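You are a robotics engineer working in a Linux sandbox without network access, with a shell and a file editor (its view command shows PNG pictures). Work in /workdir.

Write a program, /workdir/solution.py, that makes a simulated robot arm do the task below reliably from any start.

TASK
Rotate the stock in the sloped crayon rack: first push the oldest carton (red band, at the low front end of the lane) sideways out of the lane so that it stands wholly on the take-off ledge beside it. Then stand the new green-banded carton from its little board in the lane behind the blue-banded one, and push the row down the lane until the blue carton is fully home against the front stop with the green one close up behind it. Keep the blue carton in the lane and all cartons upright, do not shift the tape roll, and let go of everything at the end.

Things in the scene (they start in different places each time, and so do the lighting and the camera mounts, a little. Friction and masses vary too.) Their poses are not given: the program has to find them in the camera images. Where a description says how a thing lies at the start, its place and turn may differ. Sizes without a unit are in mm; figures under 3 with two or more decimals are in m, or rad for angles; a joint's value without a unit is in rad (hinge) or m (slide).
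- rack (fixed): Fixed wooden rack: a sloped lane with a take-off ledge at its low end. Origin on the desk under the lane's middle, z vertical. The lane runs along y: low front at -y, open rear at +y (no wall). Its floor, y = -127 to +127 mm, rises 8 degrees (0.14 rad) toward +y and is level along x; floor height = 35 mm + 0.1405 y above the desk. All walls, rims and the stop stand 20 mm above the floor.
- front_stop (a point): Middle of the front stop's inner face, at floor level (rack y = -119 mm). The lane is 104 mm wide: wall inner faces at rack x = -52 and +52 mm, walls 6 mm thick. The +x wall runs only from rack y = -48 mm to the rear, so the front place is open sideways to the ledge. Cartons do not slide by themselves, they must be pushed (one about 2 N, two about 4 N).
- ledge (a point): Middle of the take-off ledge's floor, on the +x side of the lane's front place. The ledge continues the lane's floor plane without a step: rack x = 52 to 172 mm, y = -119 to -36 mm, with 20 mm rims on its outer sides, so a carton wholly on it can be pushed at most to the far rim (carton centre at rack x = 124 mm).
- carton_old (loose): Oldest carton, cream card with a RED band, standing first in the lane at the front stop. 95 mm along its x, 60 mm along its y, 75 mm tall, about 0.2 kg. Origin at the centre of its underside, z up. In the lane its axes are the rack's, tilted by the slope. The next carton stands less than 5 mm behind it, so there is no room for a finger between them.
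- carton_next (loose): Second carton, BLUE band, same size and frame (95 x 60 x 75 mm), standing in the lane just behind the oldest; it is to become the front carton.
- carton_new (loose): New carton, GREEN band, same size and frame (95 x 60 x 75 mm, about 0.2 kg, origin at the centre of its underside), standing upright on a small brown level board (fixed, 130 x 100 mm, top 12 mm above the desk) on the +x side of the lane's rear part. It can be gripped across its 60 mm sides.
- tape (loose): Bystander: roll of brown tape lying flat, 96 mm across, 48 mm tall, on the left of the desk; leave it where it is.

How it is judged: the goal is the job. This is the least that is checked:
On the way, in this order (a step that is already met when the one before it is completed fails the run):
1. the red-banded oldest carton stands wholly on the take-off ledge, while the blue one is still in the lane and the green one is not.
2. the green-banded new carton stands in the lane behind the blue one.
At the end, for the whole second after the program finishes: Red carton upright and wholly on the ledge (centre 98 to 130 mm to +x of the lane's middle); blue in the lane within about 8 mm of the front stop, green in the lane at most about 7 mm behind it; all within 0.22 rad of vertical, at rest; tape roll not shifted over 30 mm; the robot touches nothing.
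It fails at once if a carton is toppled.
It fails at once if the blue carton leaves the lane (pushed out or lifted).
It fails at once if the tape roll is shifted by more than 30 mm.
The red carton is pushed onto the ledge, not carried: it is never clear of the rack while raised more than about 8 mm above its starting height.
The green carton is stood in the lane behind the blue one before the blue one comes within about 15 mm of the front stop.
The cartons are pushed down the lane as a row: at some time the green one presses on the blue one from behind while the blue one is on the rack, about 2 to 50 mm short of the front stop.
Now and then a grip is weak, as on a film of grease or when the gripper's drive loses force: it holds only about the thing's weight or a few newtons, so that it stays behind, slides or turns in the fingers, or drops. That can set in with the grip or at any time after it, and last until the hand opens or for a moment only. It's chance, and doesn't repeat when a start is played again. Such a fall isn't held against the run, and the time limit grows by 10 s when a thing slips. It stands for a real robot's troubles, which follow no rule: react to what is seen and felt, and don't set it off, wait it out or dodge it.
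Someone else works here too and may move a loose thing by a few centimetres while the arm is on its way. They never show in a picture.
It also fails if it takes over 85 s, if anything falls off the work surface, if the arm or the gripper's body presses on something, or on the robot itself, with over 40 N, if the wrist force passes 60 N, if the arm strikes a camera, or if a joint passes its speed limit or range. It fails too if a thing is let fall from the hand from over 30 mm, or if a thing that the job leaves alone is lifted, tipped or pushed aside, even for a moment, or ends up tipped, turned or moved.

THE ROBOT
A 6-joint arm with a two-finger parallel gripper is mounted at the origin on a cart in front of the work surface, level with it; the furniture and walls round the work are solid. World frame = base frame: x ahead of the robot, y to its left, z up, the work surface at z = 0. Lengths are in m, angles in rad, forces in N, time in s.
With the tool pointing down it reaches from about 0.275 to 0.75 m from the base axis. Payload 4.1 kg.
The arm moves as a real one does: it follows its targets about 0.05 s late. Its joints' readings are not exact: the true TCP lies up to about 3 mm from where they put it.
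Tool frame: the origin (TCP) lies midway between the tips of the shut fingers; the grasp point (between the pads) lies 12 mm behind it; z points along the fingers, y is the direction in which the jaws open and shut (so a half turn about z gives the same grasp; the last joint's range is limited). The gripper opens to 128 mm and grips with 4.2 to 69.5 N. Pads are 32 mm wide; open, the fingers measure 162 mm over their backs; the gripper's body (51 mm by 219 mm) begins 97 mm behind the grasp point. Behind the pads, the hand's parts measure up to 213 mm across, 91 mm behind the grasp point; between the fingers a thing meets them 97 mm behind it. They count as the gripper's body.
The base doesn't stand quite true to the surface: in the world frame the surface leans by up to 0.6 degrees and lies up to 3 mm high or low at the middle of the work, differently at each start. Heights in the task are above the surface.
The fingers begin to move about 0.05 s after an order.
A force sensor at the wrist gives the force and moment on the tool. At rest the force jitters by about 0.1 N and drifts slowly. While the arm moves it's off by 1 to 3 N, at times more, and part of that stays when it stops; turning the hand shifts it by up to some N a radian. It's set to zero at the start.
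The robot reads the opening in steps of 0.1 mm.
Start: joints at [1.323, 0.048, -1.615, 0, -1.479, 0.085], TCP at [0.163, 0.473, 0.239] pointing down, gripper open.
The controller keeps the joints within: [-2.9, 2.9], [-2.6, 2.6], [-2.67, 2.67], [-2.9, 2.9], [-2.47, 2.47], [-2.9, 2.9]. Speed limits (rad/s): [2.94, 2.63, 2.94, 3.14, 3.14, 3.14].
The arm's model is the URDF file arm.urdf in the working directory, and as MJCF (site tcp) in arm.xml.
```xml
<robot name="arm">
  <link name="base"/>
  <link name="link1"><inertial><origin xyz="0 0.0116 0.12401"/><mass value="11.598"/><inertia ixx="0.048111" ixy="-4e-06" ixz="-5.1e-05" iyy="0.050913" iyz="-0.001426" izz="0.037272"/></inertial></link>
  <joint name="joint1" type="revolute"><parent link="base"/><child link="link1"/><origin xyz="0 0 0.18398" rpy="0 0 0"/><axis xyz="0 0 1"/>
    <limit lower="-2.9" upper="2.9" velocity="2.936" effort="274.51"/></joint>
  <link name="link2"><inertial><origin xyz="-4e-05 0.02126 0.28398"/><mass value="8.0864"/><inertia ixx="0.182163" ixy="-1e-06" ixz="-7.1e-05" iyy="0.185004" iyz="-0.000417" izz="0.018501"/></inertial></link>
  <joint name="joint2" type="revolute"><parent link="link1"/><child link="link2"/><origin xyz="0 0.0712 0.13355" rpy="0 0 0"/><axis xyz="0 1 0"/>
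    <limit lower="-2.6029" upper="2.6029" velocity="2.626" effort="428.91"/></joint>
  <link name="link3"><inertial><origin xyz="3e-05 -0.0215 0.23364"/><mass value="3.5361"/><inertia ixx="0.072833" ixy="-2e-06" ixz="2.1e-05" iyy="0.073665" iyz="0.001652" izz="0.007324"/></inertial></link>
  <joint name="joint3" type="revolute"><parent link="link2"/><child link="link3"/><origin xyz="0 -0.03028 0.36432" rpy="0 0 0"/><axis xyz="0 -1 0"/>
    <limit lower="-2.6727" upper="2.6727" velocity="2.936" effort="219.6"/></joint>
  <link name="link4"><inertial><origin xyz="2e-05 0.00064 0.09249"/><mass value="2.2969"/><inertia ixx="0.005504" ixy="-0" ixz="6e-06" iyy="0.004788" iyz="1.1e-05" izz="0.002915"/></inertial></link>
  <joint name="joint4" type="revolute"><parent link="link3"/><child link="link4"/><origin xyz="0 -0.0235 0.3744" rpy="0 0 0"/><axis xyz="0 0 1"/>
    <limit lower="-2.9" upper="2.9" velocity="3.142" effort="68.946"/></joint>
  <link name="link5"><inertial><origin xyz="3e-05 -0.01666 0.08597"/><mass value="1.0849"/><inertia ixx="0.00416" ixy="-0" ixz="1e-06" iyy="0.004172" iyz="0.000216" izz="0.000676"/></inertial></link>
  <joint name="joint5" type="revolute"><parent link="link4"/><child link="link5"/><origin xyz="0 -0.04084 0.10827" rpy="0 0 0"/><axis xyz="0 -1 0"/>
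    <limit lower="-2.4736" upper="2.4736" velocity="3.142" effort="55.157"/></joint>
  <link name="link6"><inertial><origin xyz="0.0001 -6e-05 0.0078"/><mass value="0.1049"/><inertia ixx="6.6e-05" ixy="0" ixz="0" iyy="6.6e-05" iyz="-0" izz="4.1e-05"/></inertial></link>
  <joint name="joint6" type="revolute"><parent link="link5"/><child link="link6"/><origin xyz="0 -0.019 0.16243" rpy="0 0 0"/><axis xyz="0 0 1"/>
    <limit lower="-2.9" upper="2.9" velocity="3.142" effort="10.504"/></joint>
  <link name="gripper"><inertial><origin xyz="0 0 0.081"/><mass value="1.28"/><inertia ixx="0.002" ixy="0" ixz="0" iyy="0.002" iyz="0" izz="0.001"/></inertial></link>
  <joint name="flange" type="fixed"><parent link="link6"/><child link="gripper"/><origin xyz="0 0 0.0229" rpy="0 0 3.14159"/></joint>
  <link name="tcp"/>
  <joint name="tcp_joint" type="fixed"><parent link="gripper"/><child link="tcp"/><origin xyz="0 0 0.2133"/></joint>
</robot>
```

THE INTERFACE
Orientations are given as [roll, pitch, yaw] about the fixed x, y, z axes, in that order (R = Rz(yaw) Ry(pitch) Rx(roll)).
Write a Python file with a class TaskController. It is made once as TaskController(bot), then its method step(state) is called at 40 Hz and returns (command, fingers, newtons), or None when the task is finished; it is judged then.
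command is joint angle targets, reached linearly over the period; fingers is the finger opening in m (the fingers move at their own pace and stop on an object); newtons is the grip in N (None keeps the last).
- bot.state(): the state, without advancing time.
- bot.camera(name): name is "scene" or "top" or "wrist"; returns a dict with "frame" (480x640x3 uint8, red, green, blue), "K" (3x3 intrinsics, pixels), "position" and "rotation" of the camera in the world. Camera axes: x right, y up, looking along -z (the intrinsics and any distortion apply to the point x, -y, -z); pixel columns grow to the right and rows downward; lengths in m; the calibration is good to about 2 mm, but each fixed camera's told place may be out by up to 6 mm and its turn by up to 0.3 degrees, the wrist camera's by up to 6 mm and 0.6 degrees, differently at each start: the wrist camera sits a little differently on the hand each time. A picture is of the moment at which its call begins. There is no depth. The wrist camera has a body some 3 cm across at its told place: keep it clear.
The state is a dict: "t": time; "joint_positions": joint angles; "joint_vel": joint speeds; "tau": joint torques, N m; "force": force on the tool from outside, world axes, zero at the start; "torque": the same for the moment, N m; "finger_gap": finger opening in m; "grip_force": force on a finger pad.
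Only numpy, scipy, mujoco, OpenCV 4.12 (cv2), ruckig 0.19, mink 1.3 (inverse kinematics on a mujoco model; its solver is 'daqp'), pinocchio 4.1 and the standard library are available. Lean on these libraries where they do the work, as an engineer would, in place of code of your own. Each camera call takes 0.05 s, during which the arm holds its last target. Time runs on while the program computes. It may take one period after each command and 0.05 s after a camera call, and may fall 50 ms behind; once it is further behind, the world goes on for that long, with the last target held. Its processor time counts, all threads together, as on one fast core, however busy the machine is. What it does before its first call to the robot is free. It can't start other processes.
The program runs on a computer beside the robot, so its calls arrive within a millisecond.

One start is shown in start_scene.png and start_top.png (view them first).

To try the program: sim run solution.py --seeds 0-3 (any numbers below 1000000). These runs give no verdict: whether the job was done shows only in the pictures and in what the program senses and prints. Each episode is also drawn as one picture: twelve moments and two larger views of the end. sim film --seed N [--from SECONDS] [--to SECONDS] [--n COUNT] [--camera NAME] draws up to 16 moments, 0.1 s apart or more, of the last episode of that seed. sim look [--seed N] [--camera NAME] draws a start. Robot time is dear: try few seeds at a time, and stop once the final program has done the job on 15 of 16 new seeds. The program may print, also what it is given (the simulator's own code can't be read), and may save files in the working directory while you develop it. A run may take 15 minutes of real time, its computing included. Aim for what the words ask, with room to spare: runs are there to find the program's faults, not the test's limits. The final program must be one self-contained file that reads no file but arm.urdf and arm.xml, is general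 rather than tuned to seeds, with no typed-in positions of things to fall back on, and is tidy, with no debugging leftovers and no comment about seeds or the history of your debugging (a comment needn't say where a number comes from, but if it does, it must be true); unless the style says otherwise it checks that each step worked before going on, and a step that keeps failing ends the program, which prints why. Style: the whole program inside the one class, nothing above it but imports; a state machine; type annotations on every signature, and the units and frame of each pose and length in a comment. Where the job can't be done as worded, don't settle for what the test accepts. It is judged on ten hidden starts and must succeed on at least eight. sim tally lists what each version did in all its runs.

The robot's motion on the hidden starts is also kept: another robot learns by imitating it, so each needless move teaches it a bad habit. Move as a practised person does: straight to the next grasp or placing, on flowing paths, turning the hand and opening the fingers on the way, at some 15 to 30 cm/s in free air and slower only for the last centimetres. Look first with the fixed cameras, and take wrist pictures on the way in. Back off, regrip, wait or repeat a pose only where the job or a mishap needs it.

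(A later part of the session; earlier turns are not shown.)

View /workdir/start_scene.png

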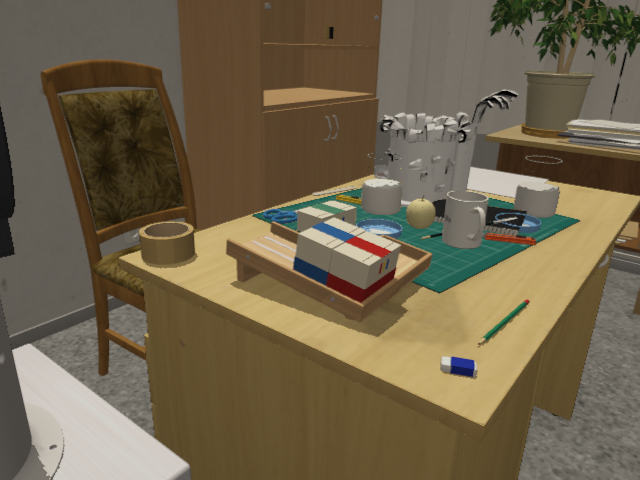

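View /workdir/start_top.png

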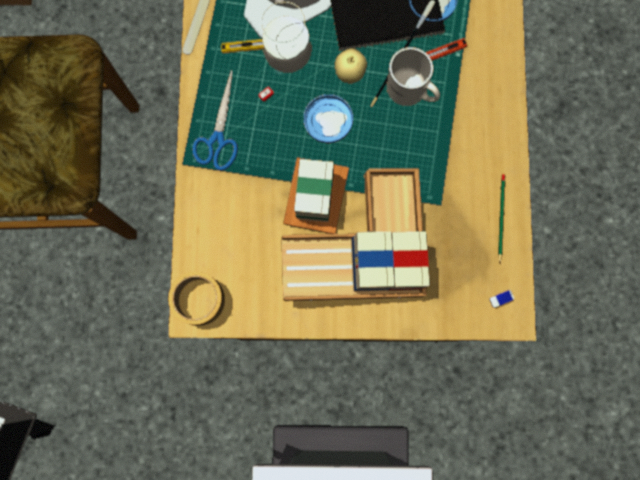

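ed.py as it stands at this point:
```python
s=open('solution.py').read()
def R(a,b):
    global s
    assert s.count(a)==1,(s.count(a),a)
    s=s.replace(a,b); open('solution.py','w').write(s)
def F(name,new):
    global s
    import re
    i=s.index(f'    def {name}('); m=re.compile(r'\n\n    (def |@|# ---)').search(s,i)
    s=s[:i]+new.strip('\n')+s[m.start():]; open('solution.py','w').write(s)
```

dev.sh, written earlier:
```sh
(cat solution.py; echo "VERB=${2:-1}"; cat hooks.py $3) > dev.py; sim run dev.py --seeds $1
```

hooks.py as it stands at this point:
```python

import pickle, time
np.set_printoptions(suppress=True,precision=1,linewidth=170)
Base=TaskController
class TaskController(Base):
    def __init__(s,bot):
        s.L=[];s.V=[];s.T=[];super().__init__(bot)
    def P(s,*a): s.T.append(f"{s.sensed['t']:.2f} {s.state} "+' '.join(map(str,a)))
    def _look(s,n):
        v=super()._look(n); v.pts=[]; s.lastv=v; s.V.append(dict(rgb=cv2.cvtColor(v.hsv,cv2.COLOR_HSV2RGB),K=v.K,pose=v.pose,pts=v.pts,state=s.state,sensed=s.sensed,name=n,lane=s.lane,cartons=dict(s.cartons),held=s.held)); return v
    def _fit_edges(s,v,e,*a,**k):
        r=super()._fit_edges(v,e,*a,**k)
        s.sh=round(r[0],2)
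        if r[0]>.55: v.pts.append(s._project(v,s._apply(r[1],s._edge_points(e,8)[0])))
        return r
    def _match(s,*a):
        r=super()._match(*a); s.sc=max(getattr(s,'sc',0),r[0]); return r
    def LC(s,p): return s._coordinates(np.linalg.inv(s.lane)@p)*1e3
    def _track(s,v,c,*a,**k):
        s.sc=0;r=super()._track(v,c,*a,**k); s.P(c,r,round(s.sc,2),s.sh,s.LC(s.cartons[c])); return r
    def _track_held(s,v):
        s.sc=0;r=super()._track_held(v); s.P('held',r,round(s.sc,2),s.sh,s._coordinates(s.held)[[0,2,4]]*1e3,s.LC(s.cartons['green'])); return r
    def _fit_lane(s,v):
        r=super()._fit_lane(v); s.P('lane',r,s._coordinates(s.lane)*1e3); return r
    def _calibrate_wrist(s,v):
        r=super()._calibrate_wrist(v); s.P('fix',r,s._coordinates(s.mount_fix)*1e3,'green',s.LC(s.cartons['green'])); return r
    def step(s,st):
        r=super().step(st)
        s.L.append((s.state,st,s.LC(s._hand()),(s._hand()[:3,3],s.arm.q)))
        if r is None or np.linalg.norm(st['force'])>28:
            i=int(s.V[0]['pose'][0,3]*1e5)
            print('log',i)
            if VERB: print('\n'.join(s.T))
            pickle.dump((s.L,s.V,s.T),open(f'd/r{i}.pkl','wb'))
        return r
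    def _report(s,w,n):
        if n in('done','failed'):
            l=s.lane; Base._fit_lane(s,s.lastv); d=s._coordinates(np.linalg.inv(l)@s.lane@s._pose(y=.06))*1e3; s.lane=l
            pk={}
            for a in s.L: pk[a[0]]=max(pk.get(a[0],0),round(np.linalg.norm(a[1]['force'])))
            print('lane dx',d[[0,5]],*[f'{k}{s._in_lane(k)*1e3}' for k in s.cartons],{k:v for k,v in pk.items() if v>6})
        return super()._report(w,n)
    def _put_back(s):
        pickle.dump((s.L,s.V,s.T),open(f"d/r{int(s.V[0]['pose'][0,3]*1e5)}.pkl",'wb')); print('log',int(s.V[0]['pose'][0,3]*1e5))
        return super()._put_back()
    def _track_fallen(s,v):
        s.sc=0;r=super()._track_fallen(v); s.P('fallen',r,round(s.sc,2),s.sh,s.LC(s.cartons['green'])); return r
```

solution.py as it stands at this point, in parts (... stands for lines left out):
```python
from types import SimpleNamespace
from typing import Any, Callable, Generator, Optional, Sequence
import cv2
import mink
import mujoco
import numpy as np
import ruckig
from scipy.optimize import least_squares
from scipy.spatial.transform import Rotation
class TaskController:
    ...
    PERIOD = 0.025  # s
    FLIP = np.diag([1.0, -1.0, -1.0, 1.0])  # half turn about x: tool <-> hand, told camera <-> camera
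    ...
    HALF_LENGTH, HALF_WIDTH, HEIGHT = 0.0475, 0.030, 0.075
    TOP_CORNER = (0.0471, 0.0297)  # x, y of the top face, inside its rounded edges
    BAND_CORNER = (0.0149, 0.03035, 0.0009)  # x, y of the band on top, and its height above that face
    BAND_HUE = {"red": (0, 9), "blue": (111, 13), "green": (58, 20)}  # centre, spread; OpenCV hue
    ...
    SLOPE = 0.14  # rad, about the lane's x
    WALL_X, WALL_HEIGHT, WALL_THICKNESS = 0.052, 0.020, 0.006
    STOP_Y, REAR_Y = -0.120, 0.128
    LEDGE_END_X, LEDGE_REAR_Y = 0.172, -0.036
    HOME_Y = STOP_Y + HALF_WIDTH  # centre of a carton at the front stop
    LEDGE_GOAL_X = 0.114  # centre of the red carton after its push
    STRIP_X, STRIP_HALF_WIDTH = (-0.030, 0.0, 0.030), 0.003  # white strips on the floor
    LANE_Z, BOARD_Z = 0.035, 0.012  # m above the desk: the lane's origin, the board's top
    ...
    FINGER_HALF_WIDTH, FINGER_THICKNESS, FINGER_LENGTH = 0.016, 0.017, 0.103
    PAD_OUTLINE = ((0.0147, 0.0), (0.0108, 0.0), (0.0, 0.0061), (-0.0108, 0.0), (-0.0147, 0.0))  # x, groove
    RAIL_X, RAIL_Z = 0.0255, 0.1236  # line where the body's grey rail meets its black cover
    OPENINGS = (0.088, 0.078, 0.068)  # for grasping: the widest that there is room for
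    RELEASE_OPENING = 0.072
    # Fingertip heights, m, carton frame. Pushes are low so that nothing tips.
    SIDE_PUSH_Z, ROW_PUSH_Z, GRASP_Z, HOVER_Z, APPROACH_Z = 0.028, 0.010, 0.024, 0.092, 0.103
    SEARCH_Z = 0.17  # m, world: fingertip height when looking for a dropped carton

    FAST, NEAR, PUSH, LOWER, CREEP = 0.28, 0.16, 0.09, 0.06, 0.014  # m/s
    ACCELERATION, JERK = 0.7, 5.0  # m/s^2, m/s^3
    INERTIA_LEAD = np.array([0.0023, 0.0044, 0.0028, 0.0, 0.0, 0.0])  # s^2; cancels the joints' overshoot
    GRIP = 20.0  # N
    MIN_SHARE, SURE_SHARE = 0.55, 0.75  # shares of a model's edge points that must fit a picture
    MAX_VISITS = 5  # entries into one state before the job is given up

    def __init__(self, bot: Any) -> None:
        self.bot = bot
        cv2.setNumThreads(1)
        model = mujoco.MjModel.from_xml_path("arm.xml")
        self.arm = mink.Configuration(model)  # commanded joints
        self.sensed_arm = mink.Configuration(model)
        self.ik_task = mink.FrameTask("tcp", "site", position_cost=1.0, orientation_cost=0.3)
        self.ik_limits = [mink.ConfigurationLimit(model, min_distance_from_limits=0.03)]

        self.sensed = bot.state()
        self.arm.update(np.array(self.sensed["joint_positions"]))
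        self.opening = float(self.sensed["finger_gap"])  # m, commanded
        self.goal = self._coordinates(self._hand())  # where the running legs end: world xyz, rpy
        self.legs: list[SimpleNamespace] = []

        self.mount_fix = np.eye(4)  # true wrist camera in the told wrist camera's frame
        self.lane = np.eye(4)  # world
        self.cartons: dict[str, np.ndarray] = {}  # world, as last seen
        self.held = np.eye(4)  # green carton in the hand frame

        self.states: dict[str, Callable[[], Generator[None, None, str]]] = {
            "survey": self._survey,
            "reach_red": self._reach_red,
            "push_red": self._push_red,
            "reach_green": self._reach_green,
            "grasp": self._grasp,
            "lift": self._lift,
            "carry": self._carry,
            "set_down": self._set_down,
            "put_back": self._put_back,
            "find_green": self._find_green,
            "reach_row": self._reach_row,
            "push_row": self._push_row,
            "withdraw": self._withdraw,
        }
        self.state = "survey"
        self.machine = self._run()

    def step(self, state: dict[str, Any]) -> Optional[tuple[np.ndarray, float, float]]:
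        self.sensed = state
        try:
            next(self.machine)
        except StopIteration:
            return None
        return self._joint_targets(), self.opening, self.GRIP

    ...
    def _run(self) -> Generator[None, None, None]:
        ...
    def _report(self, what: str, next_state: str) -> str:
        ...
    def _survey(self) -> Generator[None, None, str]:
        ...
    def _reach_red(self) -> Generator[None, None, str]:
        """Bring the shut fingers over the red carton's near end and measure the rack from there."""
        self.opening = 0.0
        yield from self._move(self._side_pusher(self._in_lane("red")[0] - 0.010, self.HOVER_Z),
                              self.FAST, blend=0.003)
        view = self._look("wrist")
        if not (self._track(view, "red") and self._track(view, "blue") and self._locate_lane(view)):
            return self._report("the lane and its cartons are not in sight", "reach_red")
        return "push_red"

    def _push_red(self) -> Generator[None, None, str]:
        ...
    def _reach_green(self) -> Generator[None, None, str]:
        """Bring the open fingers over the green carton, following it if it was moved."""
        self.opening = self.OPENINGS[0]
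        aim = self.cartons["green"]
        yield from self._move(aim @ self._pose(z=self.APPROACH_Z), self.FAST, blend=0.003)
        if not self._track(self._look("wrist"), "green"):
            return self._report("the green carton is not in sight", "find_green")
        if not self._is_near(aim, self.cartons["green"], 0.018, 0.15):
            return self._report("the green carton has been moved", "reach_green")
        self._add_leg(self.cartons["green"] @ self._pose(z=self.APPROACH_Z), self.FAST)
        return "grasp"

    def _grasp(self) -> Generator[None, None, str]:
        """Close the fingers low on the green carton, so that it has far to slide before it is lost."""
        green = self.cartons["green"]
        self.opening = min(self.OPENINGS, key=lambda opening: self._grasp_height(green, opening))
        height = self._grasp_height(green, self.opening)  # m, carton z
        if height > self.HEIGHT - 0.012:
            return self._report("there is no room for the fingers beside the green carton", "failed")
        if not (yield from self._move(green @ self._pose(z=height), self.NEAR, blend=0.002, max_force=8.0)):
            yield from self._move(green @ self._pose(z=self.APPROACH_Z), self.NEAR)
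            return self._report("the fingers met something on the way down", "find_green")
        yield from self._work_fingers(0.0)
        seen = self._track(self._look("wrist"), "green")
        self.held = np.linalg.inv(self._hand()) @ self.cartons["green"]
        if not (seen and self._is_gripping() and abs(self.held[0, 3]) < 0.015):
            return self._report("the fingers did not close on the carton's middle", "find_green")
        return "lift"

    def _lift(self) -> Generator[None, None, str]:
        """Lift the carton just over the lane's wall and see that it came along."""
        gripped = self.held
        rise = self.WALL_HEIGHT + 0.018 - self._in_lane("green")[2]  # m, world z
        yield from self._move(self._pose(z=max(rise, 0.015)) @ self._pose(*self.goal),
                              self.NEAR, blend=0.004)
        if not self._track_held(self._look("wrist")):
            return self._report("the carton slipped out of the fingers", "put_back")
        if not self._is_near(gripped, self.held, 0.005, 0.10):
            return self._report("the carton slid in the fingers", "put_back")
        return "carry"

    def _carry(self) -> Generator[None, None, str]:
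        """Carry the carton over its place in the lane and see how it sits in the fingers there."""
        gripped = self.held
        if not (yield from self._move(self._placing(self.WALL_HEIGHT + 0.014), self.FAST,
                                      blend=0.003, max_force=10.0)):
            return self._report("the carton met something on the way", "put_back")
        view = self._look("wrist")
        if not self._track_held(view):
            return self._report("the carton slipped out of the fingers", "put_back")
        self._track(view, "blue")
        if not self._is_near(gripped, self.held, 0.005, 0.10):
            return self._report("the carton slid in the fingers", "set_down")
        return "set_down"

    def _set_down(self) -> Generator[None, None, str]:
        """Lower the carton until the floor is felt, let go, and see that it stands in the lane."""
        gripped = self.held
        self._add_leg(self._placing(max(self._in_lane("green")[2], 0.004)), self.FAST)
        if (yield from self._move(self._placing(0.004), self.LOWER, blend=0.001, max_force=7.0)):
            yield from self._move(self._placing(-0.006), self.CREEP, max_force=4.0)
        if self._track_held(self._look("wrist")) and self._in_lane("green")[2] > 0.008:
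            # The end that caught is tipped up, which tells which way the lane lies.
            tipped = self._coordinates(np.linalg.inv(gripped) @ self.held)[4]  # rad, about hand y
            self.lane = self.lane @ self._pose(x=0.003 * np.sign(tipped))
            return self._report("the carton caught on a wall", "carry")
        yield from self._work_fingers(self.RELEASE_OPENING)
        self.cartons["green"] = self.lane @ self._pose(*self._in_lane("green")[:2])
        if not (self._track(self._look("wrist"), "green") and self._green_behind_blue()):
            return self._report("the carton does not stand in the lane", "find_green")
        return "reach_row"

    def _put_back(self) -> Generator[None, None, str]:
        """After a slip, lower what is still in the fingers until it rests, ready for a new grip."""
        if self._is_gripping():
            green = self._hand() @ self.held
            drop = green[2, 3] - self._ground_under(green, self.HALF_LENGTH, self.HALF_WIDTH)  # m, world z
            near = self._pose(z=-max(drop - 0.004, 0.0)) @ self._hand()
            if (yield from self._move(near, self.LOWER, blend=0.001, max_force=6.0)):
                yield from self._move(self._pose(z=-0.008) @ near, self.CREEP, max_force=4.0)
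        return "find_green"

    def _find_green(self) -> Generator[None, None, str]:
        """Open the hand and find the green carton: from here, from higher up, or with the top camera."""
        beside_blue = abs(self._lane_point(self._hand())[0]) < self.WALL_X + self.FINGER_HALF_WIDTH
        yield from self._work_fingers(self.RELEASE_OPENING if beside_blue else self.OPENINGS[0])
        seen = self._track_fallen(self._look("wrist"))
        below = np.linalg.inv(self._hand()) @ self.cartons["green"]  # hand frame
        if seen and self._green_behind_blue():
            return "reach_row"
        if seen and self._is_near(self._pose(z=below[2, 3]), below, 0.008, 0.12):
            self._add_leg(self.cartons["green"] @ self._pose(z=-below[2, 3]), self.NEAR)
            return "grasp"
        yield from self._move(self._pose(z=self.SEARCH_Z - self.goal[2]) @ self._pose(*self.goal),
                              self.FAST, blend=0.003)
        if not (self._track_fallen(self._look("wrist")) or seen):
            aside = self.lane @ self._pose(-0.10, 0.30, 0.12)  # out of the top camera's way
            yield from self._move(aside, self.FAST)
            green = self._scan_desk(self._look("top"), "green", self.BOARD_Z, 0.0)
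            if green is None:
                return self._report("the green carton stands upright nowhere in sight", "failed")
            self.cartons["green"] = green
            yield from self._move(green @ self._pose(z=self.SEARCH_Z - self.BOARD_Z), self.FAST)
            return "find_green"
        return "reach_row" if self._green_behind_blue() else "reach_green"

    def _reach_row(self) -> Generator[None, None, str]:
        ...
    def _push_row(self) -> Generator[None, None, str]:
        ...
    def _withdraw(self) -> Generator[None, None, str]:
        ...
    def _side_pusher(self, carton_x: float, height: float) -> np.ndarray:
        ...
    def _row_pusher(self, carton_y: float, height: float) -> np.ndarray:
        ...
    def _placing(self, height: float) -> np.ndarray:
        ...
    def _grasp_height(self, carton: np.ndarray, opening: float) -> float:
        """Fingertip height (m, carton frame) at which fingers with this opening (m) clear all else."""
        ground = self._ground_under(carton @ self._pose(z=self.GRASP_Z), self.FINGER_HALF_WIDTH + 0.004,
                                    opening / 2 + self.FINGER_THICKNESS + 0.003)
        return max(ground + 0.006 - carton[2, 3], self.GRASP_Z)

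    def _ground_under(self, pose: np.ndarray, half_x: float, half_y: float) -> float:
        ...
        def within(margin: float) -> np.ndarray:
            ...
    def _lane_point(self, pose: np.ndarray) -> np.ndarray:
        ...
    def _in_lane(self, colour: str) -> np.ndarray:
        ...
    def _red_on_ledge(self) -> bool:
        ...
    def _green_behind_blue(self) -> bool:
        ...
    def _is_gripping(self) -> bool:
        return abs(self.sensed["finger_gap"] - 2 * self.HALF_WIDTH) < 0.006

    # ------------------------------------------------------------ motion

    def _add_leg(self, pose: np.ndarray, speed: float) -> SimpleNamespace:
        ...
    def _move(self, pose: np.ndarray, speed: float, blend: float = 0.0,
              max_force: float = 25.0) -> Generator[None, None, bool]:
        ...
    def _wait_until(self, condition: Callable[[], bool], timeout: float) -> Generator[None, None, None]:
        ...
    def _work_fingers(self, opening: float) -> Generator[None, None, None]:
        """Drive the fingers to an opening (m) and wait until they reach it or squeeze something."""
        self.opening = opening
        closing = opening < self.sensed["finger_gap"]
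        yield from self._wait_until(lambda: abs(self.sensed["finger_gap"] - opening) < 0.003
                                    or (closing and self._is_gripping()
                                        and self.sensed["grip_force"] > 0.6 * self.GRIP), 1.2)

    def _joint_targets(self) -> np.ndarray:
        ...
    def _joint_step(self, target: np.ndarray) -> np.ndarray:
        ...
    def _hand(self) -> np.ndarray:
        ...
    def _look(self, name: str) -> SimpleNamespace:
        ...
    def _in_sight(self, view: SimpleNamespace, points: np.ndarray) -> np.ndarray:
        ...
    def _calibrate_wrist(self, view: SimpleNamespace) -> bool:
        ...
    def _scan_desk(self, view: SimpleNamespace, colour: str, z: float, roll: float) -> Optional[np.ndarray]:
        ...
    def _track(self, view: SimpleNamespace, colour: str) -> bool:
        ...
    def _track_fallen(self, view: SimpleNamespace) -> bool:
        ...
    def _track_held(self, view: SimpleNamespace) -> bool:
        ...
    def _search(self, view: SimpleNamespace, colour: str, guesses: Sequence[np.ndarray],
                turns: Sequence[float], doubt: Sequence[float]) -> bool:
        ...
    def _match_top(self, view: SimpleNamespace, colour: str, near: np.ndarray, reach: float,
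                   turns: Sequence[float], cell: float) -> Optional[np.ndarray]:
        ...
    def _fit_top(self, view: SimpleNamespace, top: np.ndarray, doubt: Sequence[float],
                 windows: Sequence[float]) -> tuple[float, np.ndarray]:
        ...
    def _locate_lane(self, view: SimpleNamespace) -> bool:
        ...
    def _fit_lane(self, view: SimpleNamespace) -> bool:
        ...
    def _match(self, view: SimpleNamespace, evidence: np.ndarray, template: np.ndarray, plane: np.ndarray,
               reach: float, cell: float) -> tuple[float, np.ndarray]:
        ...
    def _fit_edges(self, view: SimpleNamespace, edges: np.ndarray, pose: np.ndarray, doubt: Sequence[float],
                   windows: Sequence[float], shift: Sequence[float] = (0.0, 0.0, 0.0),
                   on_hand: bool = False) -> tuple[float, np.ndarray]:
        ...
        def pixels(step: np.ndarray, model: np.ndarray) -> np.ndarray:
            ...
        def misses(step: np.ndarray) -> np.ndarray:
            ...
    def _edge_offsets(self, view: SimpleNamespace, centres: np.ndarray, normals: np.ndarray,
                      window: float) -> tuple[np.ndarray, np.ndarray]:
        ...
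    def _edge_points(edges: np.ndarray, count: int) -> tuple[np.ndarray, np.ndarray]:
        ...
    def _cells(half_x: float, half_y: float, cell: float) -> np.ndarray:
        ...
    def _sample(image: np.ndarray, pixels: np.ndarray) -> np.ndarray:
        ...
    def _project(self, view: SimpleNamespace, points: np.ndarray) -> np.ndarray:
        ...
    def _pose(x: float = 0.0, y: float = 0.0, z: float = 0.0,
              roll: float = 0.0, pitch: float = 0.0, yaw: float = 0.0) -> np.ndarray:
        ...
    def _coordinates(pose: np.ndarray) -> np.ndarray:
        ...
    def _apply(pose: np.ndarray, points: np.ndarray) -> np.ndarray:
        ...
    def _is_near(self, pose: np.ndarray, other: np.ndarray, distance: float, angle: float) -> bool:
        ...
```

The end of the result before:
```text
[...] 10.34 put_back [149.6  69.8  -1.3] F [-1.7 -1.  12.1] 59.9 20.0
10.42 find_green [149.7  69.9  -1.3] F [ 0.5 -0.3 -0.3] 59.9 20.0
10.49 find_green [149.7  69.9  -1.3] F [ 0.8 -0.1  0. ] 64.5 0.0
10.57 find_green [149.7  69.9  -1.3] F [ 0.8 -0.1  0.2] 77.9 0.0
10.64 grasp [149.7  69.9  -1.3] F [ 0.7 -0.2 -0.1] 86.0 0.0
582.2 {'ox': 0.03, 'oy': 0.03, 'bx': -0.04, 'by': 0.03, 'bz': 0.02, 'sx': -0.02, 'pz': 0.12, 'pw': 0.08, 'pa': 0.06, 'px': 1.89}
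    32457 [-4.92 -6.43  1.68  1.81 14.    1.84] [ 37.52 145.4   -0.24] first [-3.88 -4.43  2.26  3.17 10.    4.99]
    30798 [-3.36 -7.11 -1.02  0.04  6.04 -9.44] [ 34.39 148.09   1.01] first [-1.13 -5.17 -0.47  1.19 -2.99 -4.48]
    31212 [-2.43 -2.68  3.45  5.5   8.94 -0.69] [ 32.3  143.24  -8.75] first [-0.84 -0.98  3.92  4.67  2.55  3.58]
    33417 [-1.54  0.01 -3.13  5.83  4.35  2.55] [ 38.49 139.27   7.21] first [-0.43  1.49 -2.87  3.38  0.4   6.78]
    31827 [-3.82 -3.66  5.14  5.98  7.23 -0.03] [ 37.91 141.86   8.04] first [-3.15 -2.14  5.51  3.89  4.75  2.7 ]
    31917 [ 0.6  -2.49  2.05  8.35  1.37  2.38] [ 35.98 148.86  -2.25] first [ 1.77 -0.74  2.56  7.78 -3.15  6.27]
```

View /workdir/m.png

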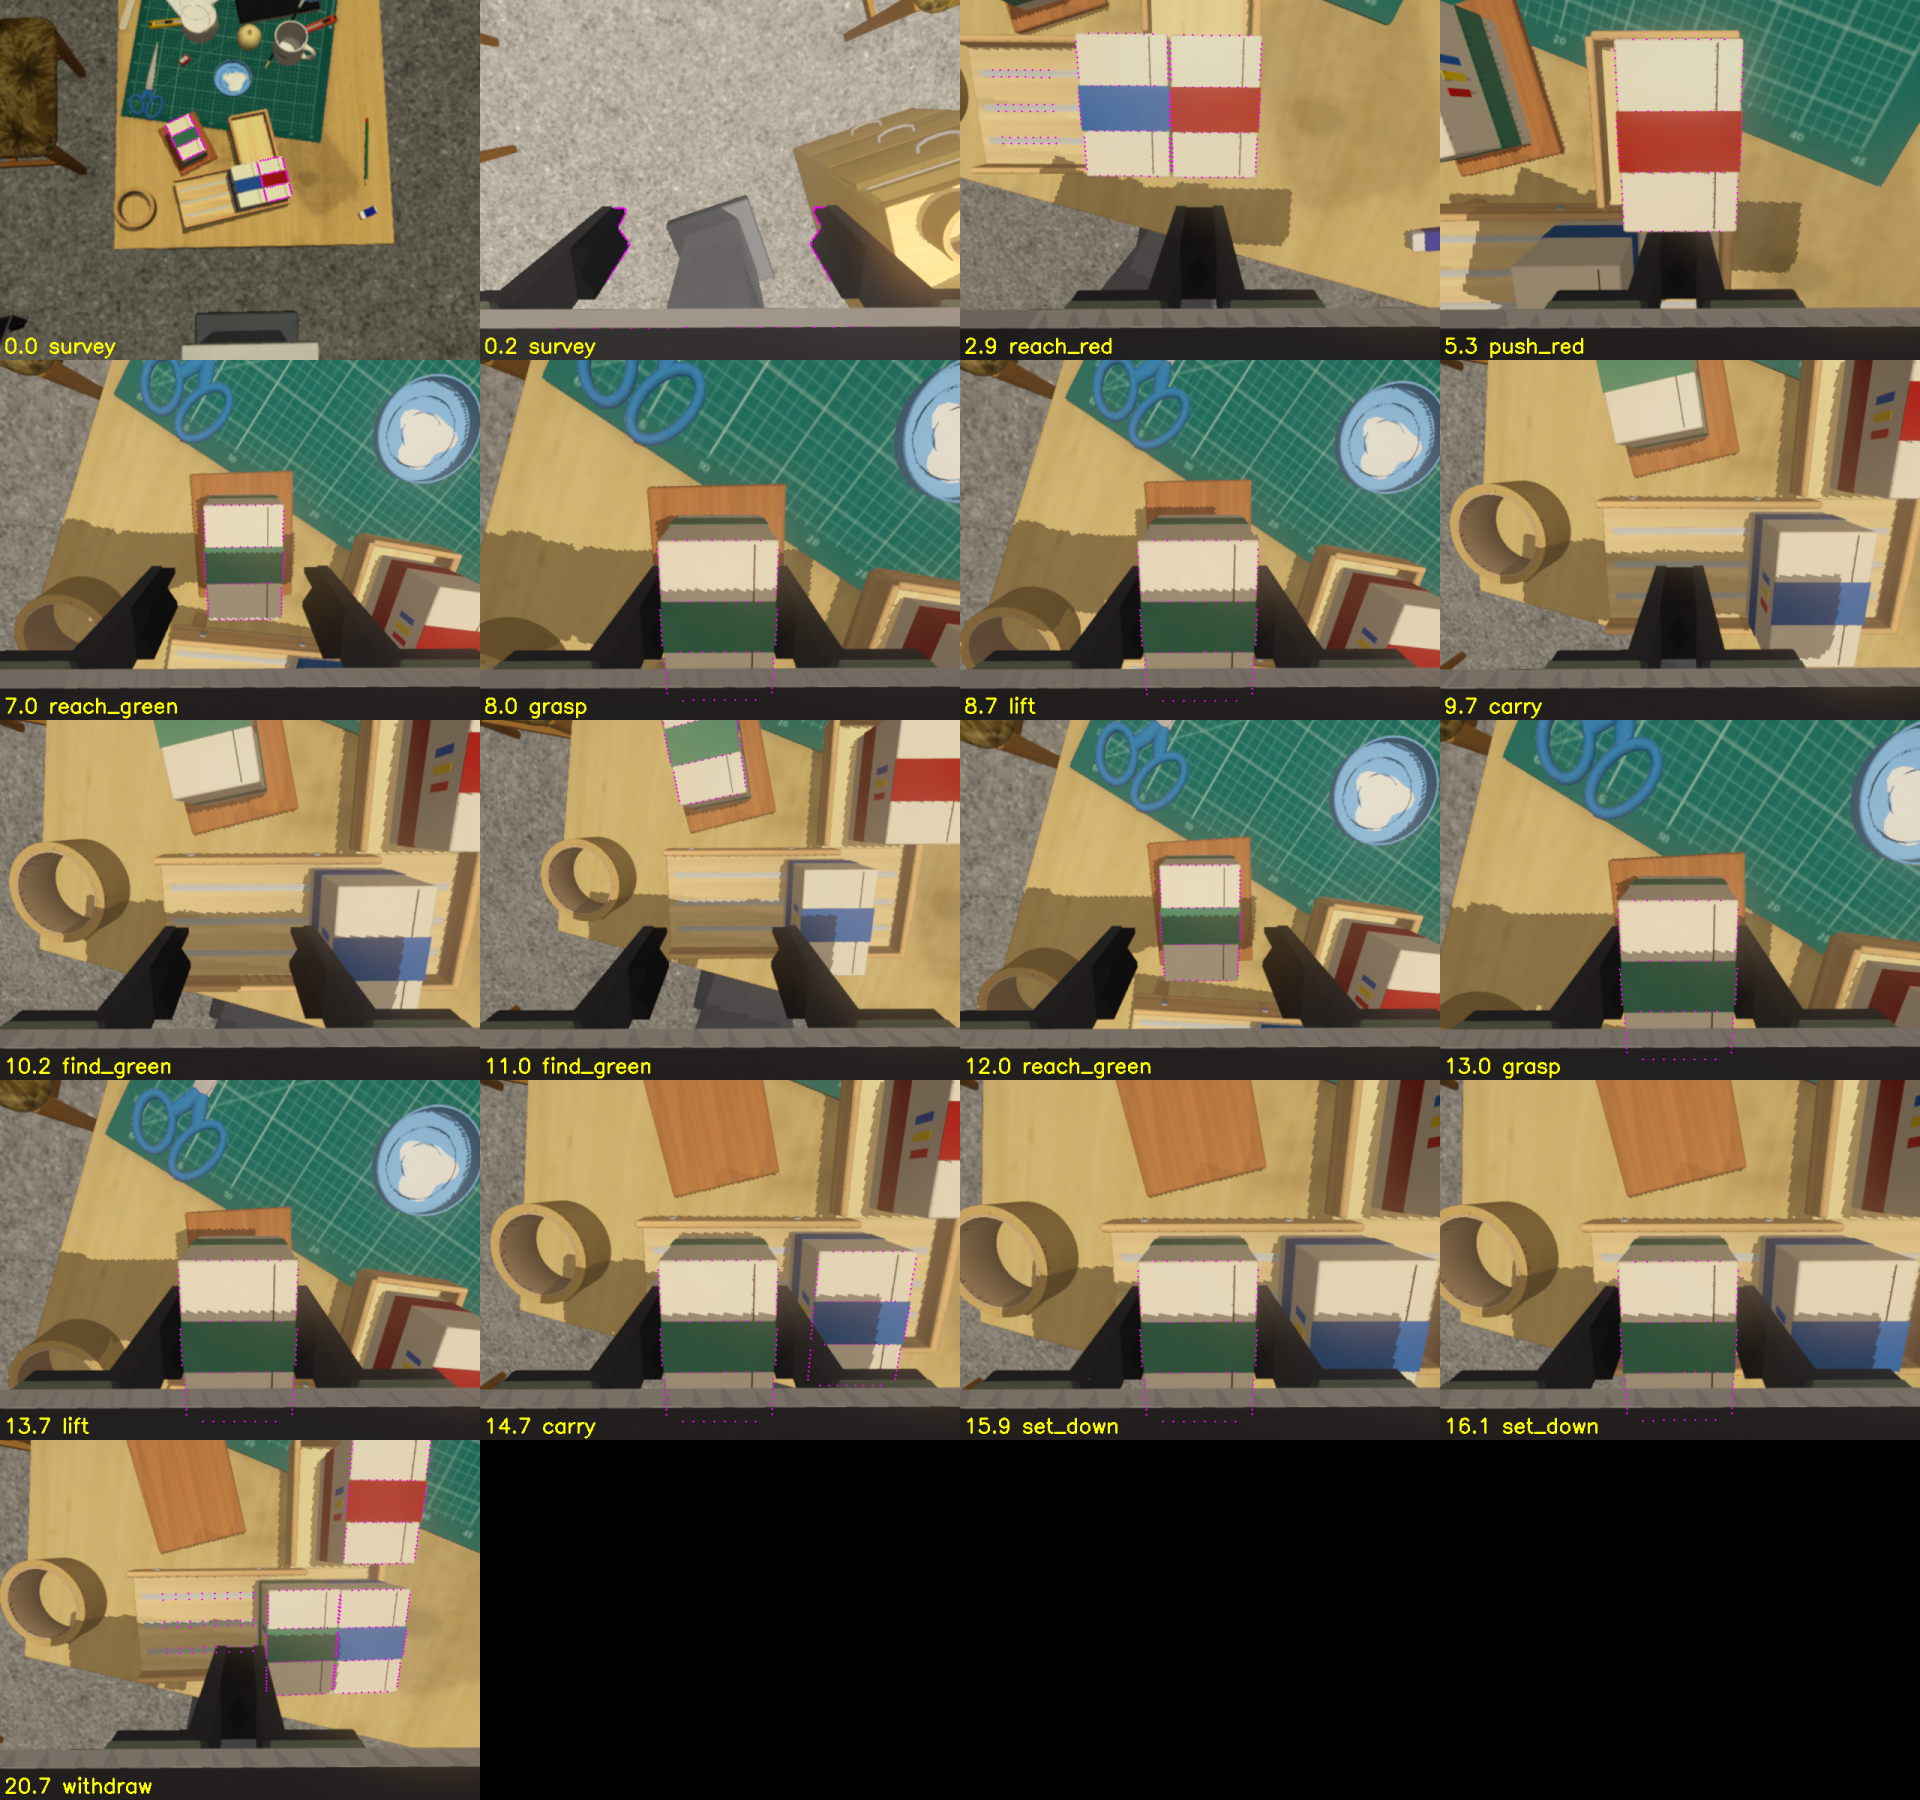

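```bash
cd /workdir; python3 - <<'E'
from ed import *
R("    GRIP = 20.0  # N\n","    GRIP, LIGHT_GRIP = 20.0, 7.0  # N; the light one lets the pads give at touchdown\n")
R("self.opening, self.GRIP","self.opening, self.grip")
R("  # m, commanded\n","  # m, commanded\n        self.grip = self.GRIP  # N, commanded\n")
R("0.1236","0.1235")
F('_move','''
    def _move(self, pose: np.ndarray, speed: float, blend: float = 0.0, max_force: float = 25.0,
              abort: Callable[[], bool] = lambda: False) -> Generator[None, None, bool]:
        """Move to within blend (m) of a hand pose (world); False if aborted or the force (N) changed."""
        leg = self._add_leg(pose, speed)
        force = np.array(self.sensed["force"])
        while leg.left > blend + 1e-9:
            yield
            if abort() or np.linalg.norm(self.sensed["force"] - force) > max_force:
                self.legs.clear()
                self.goal = self._coordinates(self._hand())
                for _ in range(2):  # brake before anything else is done
                    yield
                return False
        return True

    def _swoop(self, pose: np.ndarray) -> Generator[None, None, None]:
        """Curve down onto a hand pose (world), arriving slowly enough for a picture."""
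        if np.linalg.norm(pose[:3, 3] - self.goal[:3]) > 0.08:
            yield from self._move(pose @ self._pose(z=0.030), self.FAST, blend=0.055)
        yield from self._move(pose, self.FAST, blend=0.005)

    def _lower(self, near: np.ndarray) -> Generator[None, None, None]:
        """Take the carton down to a hand pose (world) just short of its support, then feel for that."""
        def lost() -> bool:
            return not self._is_gripping()

        if (yield from self._move(near, self.LOWER, blend=0.001, max_force=7.0, abort=lost)):
            self.grip = self.LIGHT_GRIP
            yield from self._move(self._pose(z=-0.009) @ near, self.CREEP, max_force=3.5, abort=lost)
''')
R("""self._move(self._side_pusher(self._in_lane("red")[0] - 0.010, self.HOVER_Z),
                              self.FAST, blend=0.003)""","""self._swoop(self._side_pusher(self._in_lane("red")[0] - 0.014, self.HOVER_Z))""")
R("""yield from self._move(aim @ self._pose(z=self.APPROACH_Z), self.FAST, blend=0.003)""","yield from self._swoop(self._astride(self.APPROACH_Z))")
R("""self._add_leg(self.cartons["green"] @ self._pose(z=self.APPROACH_Z), self.FAST)""","self._add_leg(self._astride(self.APPROACH_Z), self.FAST)")
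F('_grasp','''
    def _grasp(self) -> Generator[None, None, str]:
        """Close the fingers low on the green carton, so that it has far to slide before it is lost."""
        self.opening, self.grip = min(self.OPENINGS, key=self._grasp_height), self.GRIP
        height = self._grasp_height(self.opening)  # m, carton z
        if height > self.HEIGHT - 0.012:
            return self._report("there is no room for the fingers beside the green carton", "failed")
        if not (yield from self._move(self._astride(height), self.NEAR, blend=0.002, max_force=8.0)):
            yield from self._move(self._astride(self.APPROACH_Z), self.NEAR)
            return self._report("the fingers met something on the way down", "find_green")
        yield from self._work_fingers(0.0)
        view = self._look("wrist")
        self._track(view, "green")
        self.held = np.linalg.inv(view.hand) @ self.cartons["green"]
        if not self._track_held(view):
            return self._report("the fingers did not close on the carton", "find_green")
        return "lift"
''')
F('_lift','''
    def _lift(self) -> Generator[None, None, str]:
        """Lift the carton just over the lane's wall and see that it came along."""
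        gripped = self.held
        green = np.linalg.inv(self.lane) @ self.cartons["green"]  # lane frame
        lowest = green[2, 3] - np.abs(green[2, :2]) @ (self.HALF_LENGTH, self.HALF_WIDTH)  # m, lane z
        raised = self._pose(z=max(self.CARRY_Z - lowest, 0.015)) @ self._pose(*self.goal)  # world
        if not (yield from self._move(raised, self.NEAR, blend=0.008, abort=self._grip_is_failing)):
            return self._report("the grip gave way", "put_back")
        if not (self._track_held(self._look("wrist")) and self._is_near(gripped, self.held, 0.005, 0.10)):
            return self._report("the carton slid in the fingers", "put_back")
        return "carry"
''')
R("""        gripped = self.held
        if not (yield from self._move(self._placing(self.WALL_HEIGHT + 0.014), self.FAST,
                                      blend=0.003, max_force=10.0)):
            return self._report("the carton met something on the way", "put_back")""","""        def slipping_short_of_wall() -> bool:
            near_end = self._lane_point(self._hand())[0] - self.HALF_LENGTH  # m, lane x
            return self._grip_is_failing() and near_end > self.WALL_X + self.WALL_THICKNESS

        gripped = self.held
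        if not (yield from self._move(self._placing(self.CARRY_Z), self.FAST, blend=0.005, max_force=10.0,
                                      abort=slipping_short_of_wall)):
            return self._report("the grip gave way or the carton met something", "put_back")""")
R("""        self._add_leg(self._placing(max(self._in_lane("green")[2], 0.004)), self.FAST)
        if (yield from self._move(self._placing(0.004), self.LOWER, blend=0.001, max_force=7.0)):
            yield from self._move(self._placing(-0.006), self.CREEP, max_force=4.0)
""","""        yield from self._move(self._placing(max(self._in_lane("green")[2], 0.004)), self.LOWER,
                              blend=0.004, max_force=7.0)
        yield from self._lower(self._placing(0.004))
""")
R("""            near = self._pose(z=-max(drop - 0.004, 0.0)) @ self._hand()
            if (yield from self._move(near, self.LOWER, blend=0.001, max_force=6.0)):
                yield from self._move(self._pose(z=-0.008) @ near, self.CREEP, max_force=4.0)
""","""            yield from self._lower(self._pose(z=-max(drop - 0.005, 0.0)) @ self._hand())
        self.cartons["green"] = self._hand() @ self.held
""")
R("""        below = np.linalg.inv(self._hand()) @ self.cartons["green"]  # hand frame
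        if seen and self._green_behind_blue():
            return "reach_row"
        if seen and self._is_near(self._pose(z=below[2, 3]), below, 0.008, 0.12):
            self._add_leg(self.cartons["green"] @ self._pose(z=-below[2, 3]), self.NEAR)
""","""        if seen and self._green_behind_blue():
            return "reach_row"
        astride = self._astride(np.linalg.solve(self._astride(0.0), self._hand())[2, 3])  # world, at this height
        if seen and self._is_near(astride, self._hand(), 0.008, 0.12):
            self._add_leg(astride, self.NEAR)
""")
F('_grasp_height','''
    def _astride(self, height: float) -> np.ndarray:
        """Hand pose (world) on a line through the green carton's centre, tips at a height (m, carton z).

        The hand follows only a third of a lean away from the robot, which would use up the arm's reach.
        """
        green, middle = self.cartons["green"], self.HEIGHT / 2
        lean = max(self._coordinates(green)[4], 0.0)  # rad
        return green @ self._pose(z=middle, pitch=-lean * 2 / 3) @ self._pose(z=height - middle)

    def _grasp_height(self, opening: float) -> float:
        """Fingertip height (m, carton z) at which fingers with this opening (m) clear all else."""
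        hand = self._astride(self.GRASP_Z)
        ground = self._ground_under(hand, self.FINGER_HALF_WIDTH + 0.004,
                                    opening / 2 + self.FINGER_THICKNESS + 0.003)
        return self.GRASP_Z + max(ground + 0.006 - hand[2, 3], 0.0)
''')
F('_ground_under','''
    def _clearance(self, pose: np.ndarray, half_x: float, half_y: float) -> float:
        """How far (m, world z) a rectangle (m) about a pose (world) may sink, the green carton aside."""
        grid = self._apply(pose, np.mgrid[-half_x:half_x:33j, -half_y:half_y:33j, 0:1].reshape(3, -1).T)
        x, y, z = self._apply(np.linalg.inv(self.lane), grid).T  # m, lane

        def within(margin: float) -> np.ndarray:
            lane = (x < self.WALL_X + margin) & (y < self.REAR_Y)
            ledge = (x < self.LEDGE_END_X + margin) & (y < self.LEDGE_REAR_Y + margin)
            return (x > -self.WALL_X - margin) & (y > self.STOP_Y - margin) & (lane | ledge)

        top = np.where(within(0.0), 0.0, self.WALL_HEIGHT)  # m, lane z
        for at_x, at_y, _ in map(self._in_lane, ("red", "blue")):
            top[(np.abs(x - at_x) < self.HALF_LENGTH) & (np.abs(y - at_y) < self.HALF_WIDTH)] = self.HEIGHT
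        return float(np.where(within(self.WALL_THICKNESS), z - top, grid[:, 2] - self.BOARD_Z).min())
''')
R("""        hand = self._astride(self.GRASP_Z)
        ground = self._ground_under(hand, self.FINGER_HALF_WIDTH + 0.004,
                                    opening / 2 + self.FINGER_THICKNESS + 0.003)
        return self.GRASP_Z + max(ground + 0.006 - hand[2, 3], 0.0)""","""        clearance = self._clearance(self._astride(self.GRASP_Z), self.FINGER_HALF_WIDTH + 0.004,
                                    opening / 2 + self.FINGER_THICKNESS + 0.003)
        return self.GRASP_Z + max(0.006 - clearance, 0.0)""")
R("""            green = self._hand() @ self.held
            drop = green[2, 3] - self._ground_under(green, self.HALF_LENGTH, self.HALF_WIDTH)  # m, world z
""","""            drop = self._clearance(self._hand() @ self.held, self.HALF_LENGTH, self.HALF_WIDTH)  # m, world z
""")
R("    STRIP_X,","    CARRY_Z = WALL_HEIGHT + 0.014  # underside of the carried carton: low, so that a fall is short\n    STRIP_X,")
E
cat > inj.py <<'E'
Dev=TaskController
class TaskController(Dev):
    MODE=None
    def step(s,st):
        m=s.MODE; prev=s.state
        r=super().step(st)
        if r is None: return r
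        if s.MODE is None:
            s.MODE=m={32457:('drop',95),30798:('drop',62),31212:('drop',30),33417:('lane',7),31827:('lane',-7),31917:('shift',0),30098:('drop',125)}[int(s.V[0]['pose'][0,3]*1e5)]; print(m); s.t0=None
        if m[0]=='drop':
            if s.t0 is None and s.state=='carry' and s.LC(s._hand())[0]<m[1]+22: s.t0=st['t']
            if s.t0 and st['t']<s.t0+.25: return r[0],.0625,r[2]
        elif s.t0 is None and m[0]=='lane' and s.state=='lift': s.t0=1; s.lane=s.lane@s._pose(x=m[1]*1e-3)
        elif s.t0 is None and m[0]=='shift' and s.state=='push_red': s.t0=1; s.cartons['green']=s.cartons['green']@s._pose(.02,.035,yaw=.25)
        return r
E
sed -i "s/if VERB: print/if VERB and r is None: print/" hooks.py
sh dev.sh 0 0 inj.py; sh dev.sh 2-7 0 inj.py
```

```text
seed 0: stopped at 8.40 s: the program stopped with an error, or used up its computing time (8.4 s, 0.1 s of it while the program computed)
  peaks (forces smoothed over 0.04 s; joint_speed as a share of its limit): {'wrist_N': 2.48, 'joint_speed': 0.35}
  printed:
    Traceback (most recent call last):
      File "/workdir/dev.py", line 793, in step
        r=super().step(st)
      File "/workdir/dev.py", line 768, in step
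        r=super().step(st)
      File "/workdir/dev.py", line 110, in step
        next(self.machine)
        ~~~~^^^^^^^^^^^^^^
      File "/workdir/dev.py", line 124, in _run
        self.state = yield from self.states[self.state]()
                     ^^^^^^^^^^^^^^^^^^^^^^^^^^^^^^^^^^^^
      File "/workdir/dev.py", line 206, in _lift
        if not (yield from self._move(raised, self.NEAR, blend=0.008, abort=self._grip_is_failing)):
                                                                            ^^^^^^^^^^^^^^^^^^^^^
    AttributeError: 'TaskController' object has no attribute '_grip_is_failing'
    ('drop', 95)
seed 0 drawn, picture: /workdir/pics/film_19_0.png
1 run
seed 2: stopped at 8.02 s: the program stopped with an error, or used up its computing time (8.02 s)
  peaks (forces smoothed over 0.04 s; joint_speed as a share of its limit): {'wrist_N': 1.56, 'joint_speed': 0.31}
  printed:
    Traceback (most recent call last):
      File "/workdir/dev.py", line 793, in step
        r=super().step(st)
      File "/workdir/dev.py", line 768, in step
        r=super().step(st)
      File "/workdir/dev.py", line 110, in step
        next(self.machine)
        ~~~~^^^^^^^^^^^^^^
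      File "/workdir/dev.py", line 124, in _run
        self.state = yield from self.states[self.state]()
                     ^^^^^^^^^^^^^^^^^^^^^^^^^^^^^^^^^^^^
      File "/workdir/dev.py", line 206, in _lift
        if not (yield from self._move(raised, self.NEAR, blend=0.008, abort=self._grip_is_failing)):
                                                                            ^^^^^^^^^^^^^^^^^^^^^
    AttributeError: 'TaskController' object has no attribute '_grip_is_failing'
    ('drop', 62)
seed 3: stopped at 8.57 s: the program stopped with an error, or used up its computing time (8.57 s, 0.12 s of it while the program computed)
  peaks (forces smoothed over 0.04 s; joint_speed as a share of its limit): {'wrist_N': 1.8, 'joint_speed': 0.32}
  printed:
    Traceback (most recent call last):
      File "/workdir/dev.py", line 793, in step
        r=super().step(st)
      File "/workdir/dev.py", line 768, in step
        r=super().step(st)
      File "/workdir/dev.py", line 110, in step
        next(self.machine)
        ~~~~^^^^^^^^^^^^^^
      File "/workdir/dev.py", line 124, in _run
        self.state = yield from self.states[self.state]()
                     ^^^^^^^^^^^^^^^^^^^^^^^^^^^^^^^^^^^^
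      File "/workdir/dev.py", line 206, in _lift
        if not (yield from self._move(raised, self.NEAR, blend=0.008, abort=self._grip_is_failing)):
                                                                            ^^^^^^^^^^^^^^^^^^^^^
    AttributeError: 'TaskController' object has no attribute '_grip_is_failing'
    ('drop', 30)
seed 4: stopped at 8.18 s: the program stopped with an error, or used up its computing time (8.18 s, 0.18 s of it while the program computed)
  peaks (forces smoothed over 0.04 s; joint_speed as a share of its limit): {'wrist_N': 2.37, 'joint_speed': 0.31}
  printed:
    Traceback (most recent call last):
      File "/workdir/dev.py", line 793, in step
        r=super().step(st)
      File "/workdir/dev.py", line 768, in step
        r=super().step(st)
      File "/workdir/dev.py", line 110, in step
        next(self.machine)
        ~~~~^^^^^^^^^^^^^^
      File "/workdir/dev.py", line 124, in _run
        self.state = yield from self.states[self.state]()
                     ^^^^^^^^^^^^^^^^^^^^^^^^^^^^^^^^^^^^
      File "/workdir/dev.py", line 206, in _lift
        if not (yield from self._move(raised, self.NEAR, blend=0.008, abort=self._grip_is_failing)):
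                                                                            ^^^^^^^^^^^^^^^^^^^^^
    AttributeError: 'TaskController' object has no attribute '_grip_is_failing'
    ('lane', 7)
seed 5: stopped at 8.24 s: the program stopped with an error, or used up its computing time (8.24 s, 0.19 s of it while the program computed)
  peaks (forces smoothed over 0.04 s; joint_speed as a share of its limit): {'wrist_N': 2.32, 'joint_speed': 0.3}
  printed:
    Traceback (most recent call last):
      File "/workdir/dev.py", line 793, in step
        r=super().step(st)
      File "/workdir/dev.py", line 768, in step
        r=super().step(st)
      File "/workdir/dev.py", line 110, in step
        next(self.machine)
        ~~~~^^^^^^^^^^^^^^
      File "/workdir/dev.py", line 124, in _run
        self.state = yield from self.states[self.state]()
                     ^^^^^^^^^^^^^^^^^^^^^^^^^^^^^^^^^^^^
      File "/workdir/dev.py", line 206, in _lift
        if not (yield from self._move(raised, self.NEAR, blend=0.008, abort=self._grip_is_failing)):
                                                                            ^^^^^^^^^^^^^^^^^^^^^
    AttributeError: 'TaskController' object has no attribute '_grip_is_failing'
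    ('drop', 125)
seed 6: stopped at 8.39 s: the program stopped with an error, or used up its computing time (8.39 s, 0.14 s of it while the program computed)
  peaks (forces smoothed over 0.04 s; joint_speed as a share of its limit): {'wrist_N': 1.61, 'joint_speed': 0.32}
  printed:
    Traceback (most recent call last):
      File "/workdir/dev.py", line 793, in step
        r=super().step(st)
      File "/workdir/dev.py", line 768, in step
        r=super().step(st)
      File "/workdir/dev.py", line 110, in step
        next(self.machine)
        ~~~~^^^^^^^^^^^^^^
      File "/workdir/dev.py", line 124, in _run
        self.state = yield from self.states[self.state]()
                     ^^^^^^^^^^^^^^^^^^^^^^^^^^^^^^^^^^^^
      File "/workdir/dev.py", line 206, in _lift
        if not (yield from self._move(raised, self.NEAR, blend=0.008, abort=self._grip_is_failing)):
                                                                            ^^^^^^^^^^^^^^^^^^^^^
    AttributeError: 'TaskController' object has no attribute '_grip_is_failing'
    ('lane', -7)
seed 7: stopped at 8.95 s: the program stopped with an error, or used up its computing time (8.95 s, 0.12 s of it while the program computed)
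  peaks (forces smoothed over 0.04 s; joint_speed as a share of its limit): {'wrist_N': 2.28, 'joint_speed': 0.32}
  printed:
    Traceback (most recent call last):
      File "/workdir/dev.py", line 793, in step
        r=super().step(st)
      File "/workdir/dev.py", line 768, in step
        r=super().step(st)
      File "/workdir/dev.py", line 110, in step
        next(self.machine)
        ~~~~^^^^^^^^^^^^^^
      File "/workdir/dev.py", line 124, in _run
        self.state = yield from self.states[self.state]()
                     ^^^^^^^^^^^^^^^^^^^^^^^^^^^^^^^^^^^^
      File "/workdir/dev.py", line 206, in _lift
        if not (yield from self._move(raised, self.NEAR, blend=0.008, abort=self._grip_is_failing)):
                                                                            ^^^^^^^^^^^^^^^^^^^^^
    AttributeError: 'TaskController' object has no attribute '_grip_is_failing'
    ('shift', 0)
    7.2 s, reach_green: the green carton has been moved -> reach_green
seed 2 drawn, picture: /workdir/pics/film_25_2.png
seed 3 drawn, picture: /workdir/pics/film_25_3.png
seed 4 drawn, picture: /workdir/pics/film_25_4.png
seed 5 drawn, picture: /workdir/pics/film_25_5.png
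seed 6 drawn, picture: /workdir/pics/film_25_6.png
seed 7 drawn, picture: /workdir/pics/film_25_7.png
6 run
```

```bash
cd /workdir; grep -q "def _grip_is_failing" solution.py || python3 - <<'E'
from ed import *
R("""2 * self.HALF_WIDTH) < 0.006
""","""2 * self.HALF_WIDTH) < 0.006

    def _grip_is_failing(self) -> bool:
        return not self._is_gripping() or self.sensed["grip_force"] < 0.7 * self.grip
""")
R("""or (closing and self._is_gripping()
                                        and self.sensed["grip_force"] > 0.6 * self.GRIP), 1.2)""","or (closing and not self._grip_is_failing()), 1.2)")
E
cat > lint.py <<'E'
import re,sys
from solution import TaskController as T
s=open('solution.py').read()
used=set(re.findall(r'self\.(\w+)',s));made=set(re.findall(r'self\.(\w+)(?::[^=\n]+)? = ',s))|set(dir(T))
print('unused',[k for k in vars(T) if k not in used and not k.startswith('__') and k!='step'],'missing',used-made);sys.exit(bool(used-made))
E
sed -i '1i python3 lint.py || exit 1' dev.sh; sh dev.sh 0 1 inj.py
```

```text
unused [] missing set()
seed 0: ran (30.87 s, 1.27 s of it while the program computed)
  peaks (forces smoothed over 0.04 s; joint_speed as a share of its limit): {'wrist_N': 31.02, 'joint_speed': 0.35}
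  printed:
    ('drop', 95)
    10.1 s, carry: the carton slipped out of the fingers -> put_back
    log 32457
    17.9 s, carry: the grip gave way or the carton met something -> put_back
    log 32457
    21.8 s, lift: the carton slid in the fingers -> put_back
    log 32457
    26.2 s, lift: the carton slid in the fingers -> put_back
    log 32457
    log 32457
    log 32457
    29.1 s, carry: the grip gave way or the carton met something -> put_back
    log 32457
    lane dx [-0.  0.] red[114.4 -90.9  -0.5] green[81.9 59.5 24.1] blue[  1.4 -28.7  -0. ] {'lift': 7, 'carry': 13, 'find_green': 36, 'put_back': 43}
    29.6 s, find_green: still failing after 5 tries -> failed
    log 32457
    0.26 survey fix True [-3.7 -4.6  2.3  2.6  9.3  5.1] green [ 147.4   38.9  -28.7 -130.9  -49.8 -361.4]
    3.43 reach_red red True 0.9 0.99 [ -3.5 -88.4   1.6  -0.    0.    2.4]
    3.43 reach_red blue True 0.9 0.99 [ -4.  -27.    1.7  -0.   -0.    1.4]
    3.43 reach_red lane True [ 544.1 -113.5   36.9  140.    -0.4 -241. ]
    5.71 push_red red True 0.9 0.96 [114.4 -90.9  -0.5   0.    0.   -1.2]
    7.41 reach_green green True 0.89 0.99 [ 148.9   39.6  -27.6 -131.   -49.6 -362.7]
    8.46 grasp green True 0.88 0.93 [ 149.2   39.1  -27.7 -131.   -49.5 -362.4]
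    8.46 grasp held True 0.87 0.91 [  0.6 -23.7  -0.5] [ 149.2   39.1  -27.7 -131.   -49.5 -362.4]
    9.11 lift held True 0.87 0.87 [  0.6 -23.7  -0.5] [ 150.1   47.6   31.1 -129.6  -52.  -362. ]
    10.06 carry held False 0 0.87 [  0.6 -23.7  -0.5] [ 150.1   47.6   31.1 -129.6  -52.  -362. ]
    10.51 find_green fallen False 0.35 0.87 [  6.5  60.   34.4  -8.7  -0.6 -20.8]
    11.27 find_green fallen False 0.41 0.87 [  6.5  60.   34.4  -8.7  -0.6 -20.8]
    14.86 find_green fallen True 0.83 0.54 [ 156.1   55.5  -12.  -105.1  -34.   576.9]
    15.11 find_green fallen True 0.83 0.59 [155.8  56.5 -11.8 -92.1 -37.9 573.5]
    15.72 reach_green green True 0.75 0.66 [155.9  56.4 -12.1 -92.3 -37.5 577.9]
    16.74 grasp green True 0.82 0.7 [150.4  53.7 -11.8 -92.1 -37.9 573.1]
    16.74 grasp held True 0.81 0.78 [-12.  -21.   83.9] [145.6  50.   -9.8 -92.2  46.2 570.3]
    17.27 lift held True 0.79 0.78 [-12.  -21.   83.9] [145.5  55.4  26.2 -91.6  45.7 570.2]
    18.57 find_green fallen True 0.79 0.47 [ 114.4   51.8   -6.4 -277.2    4.   206.9]
    19.43 find_green fallen True 0.77 0.5 [ 128.7   63.7  -13.9 -149.5 -168.9  224.2]
    20.21 reach_green green True 0.76 0.64 [ 128.8   63.5  -13.7 -151.1 -167.4  233.8]
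    21.23 grasp green False 0.82 0.55 [ 128.8   63.5  -13.7 -151.1 -167.4  233.8]
    21.23 grasp held True 0.82 0.8 [-17.4 -18.1 170.4] [ 110.6   60.   -11.3 -148.9    1.9  208.1]
    21.78 lift held True 0.75 0.77 [-12.5 -18.9 177.5] [ 116.    66.6   28.6 -149.4    7.9  207.4]
    23.13 find_green fallen True 0.75 0.88 [109.4  78.5  -4.3 110.6  52.9 188.6]
    24.01 find_green fallen True 0.82 0.78 [ 125.5   60.3  -12.9 -167.4 -107.3  227.5]
    24.62 reach_green green True 0.75 0.62 [ 125.3   60.2  -13.3 -167.6 -106.9  229.8]
    25.64 grasp green True 0.82 0.72 [ 119.8   57.9  -12.9 -169.3 -104.3  245.3]
    25.64 grasp held True 0.81 0.8 [-13.4 -19.9 109.2] [ 111.6   57.6  -11.2 -166.7    1.4  211.8]
    26.19 lift held True 0.76 0.77 [ -7.9 -20.6 111.4] [ 117.4   64.1   28.7 -167.5    2.7  211.3]
    27.54 find_green fallen True 0.87 0.62 [ 120.    57.3  -12.  -170.7  -22.1  221.8]
    28.09 grasp green True 0.8 0.78 [ 120.1   57.3  -11.3 -170.7  -21.8  223.4]
    28.09 grasp held True 0.78 0.78 [ -0.4 -24.4  31.2] [ 120.1   57.3  -11.3 -170.7  -21.8  223.4]
    28.64 lift held True 0.78 0.78 [ -0.4 -24.4  31.2] [ 118.8   61.1   27.4 -173.2   10.8  220.9]
seed 0 drawn, picture: /workdir/pics/film_26_0.png
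1 run
```

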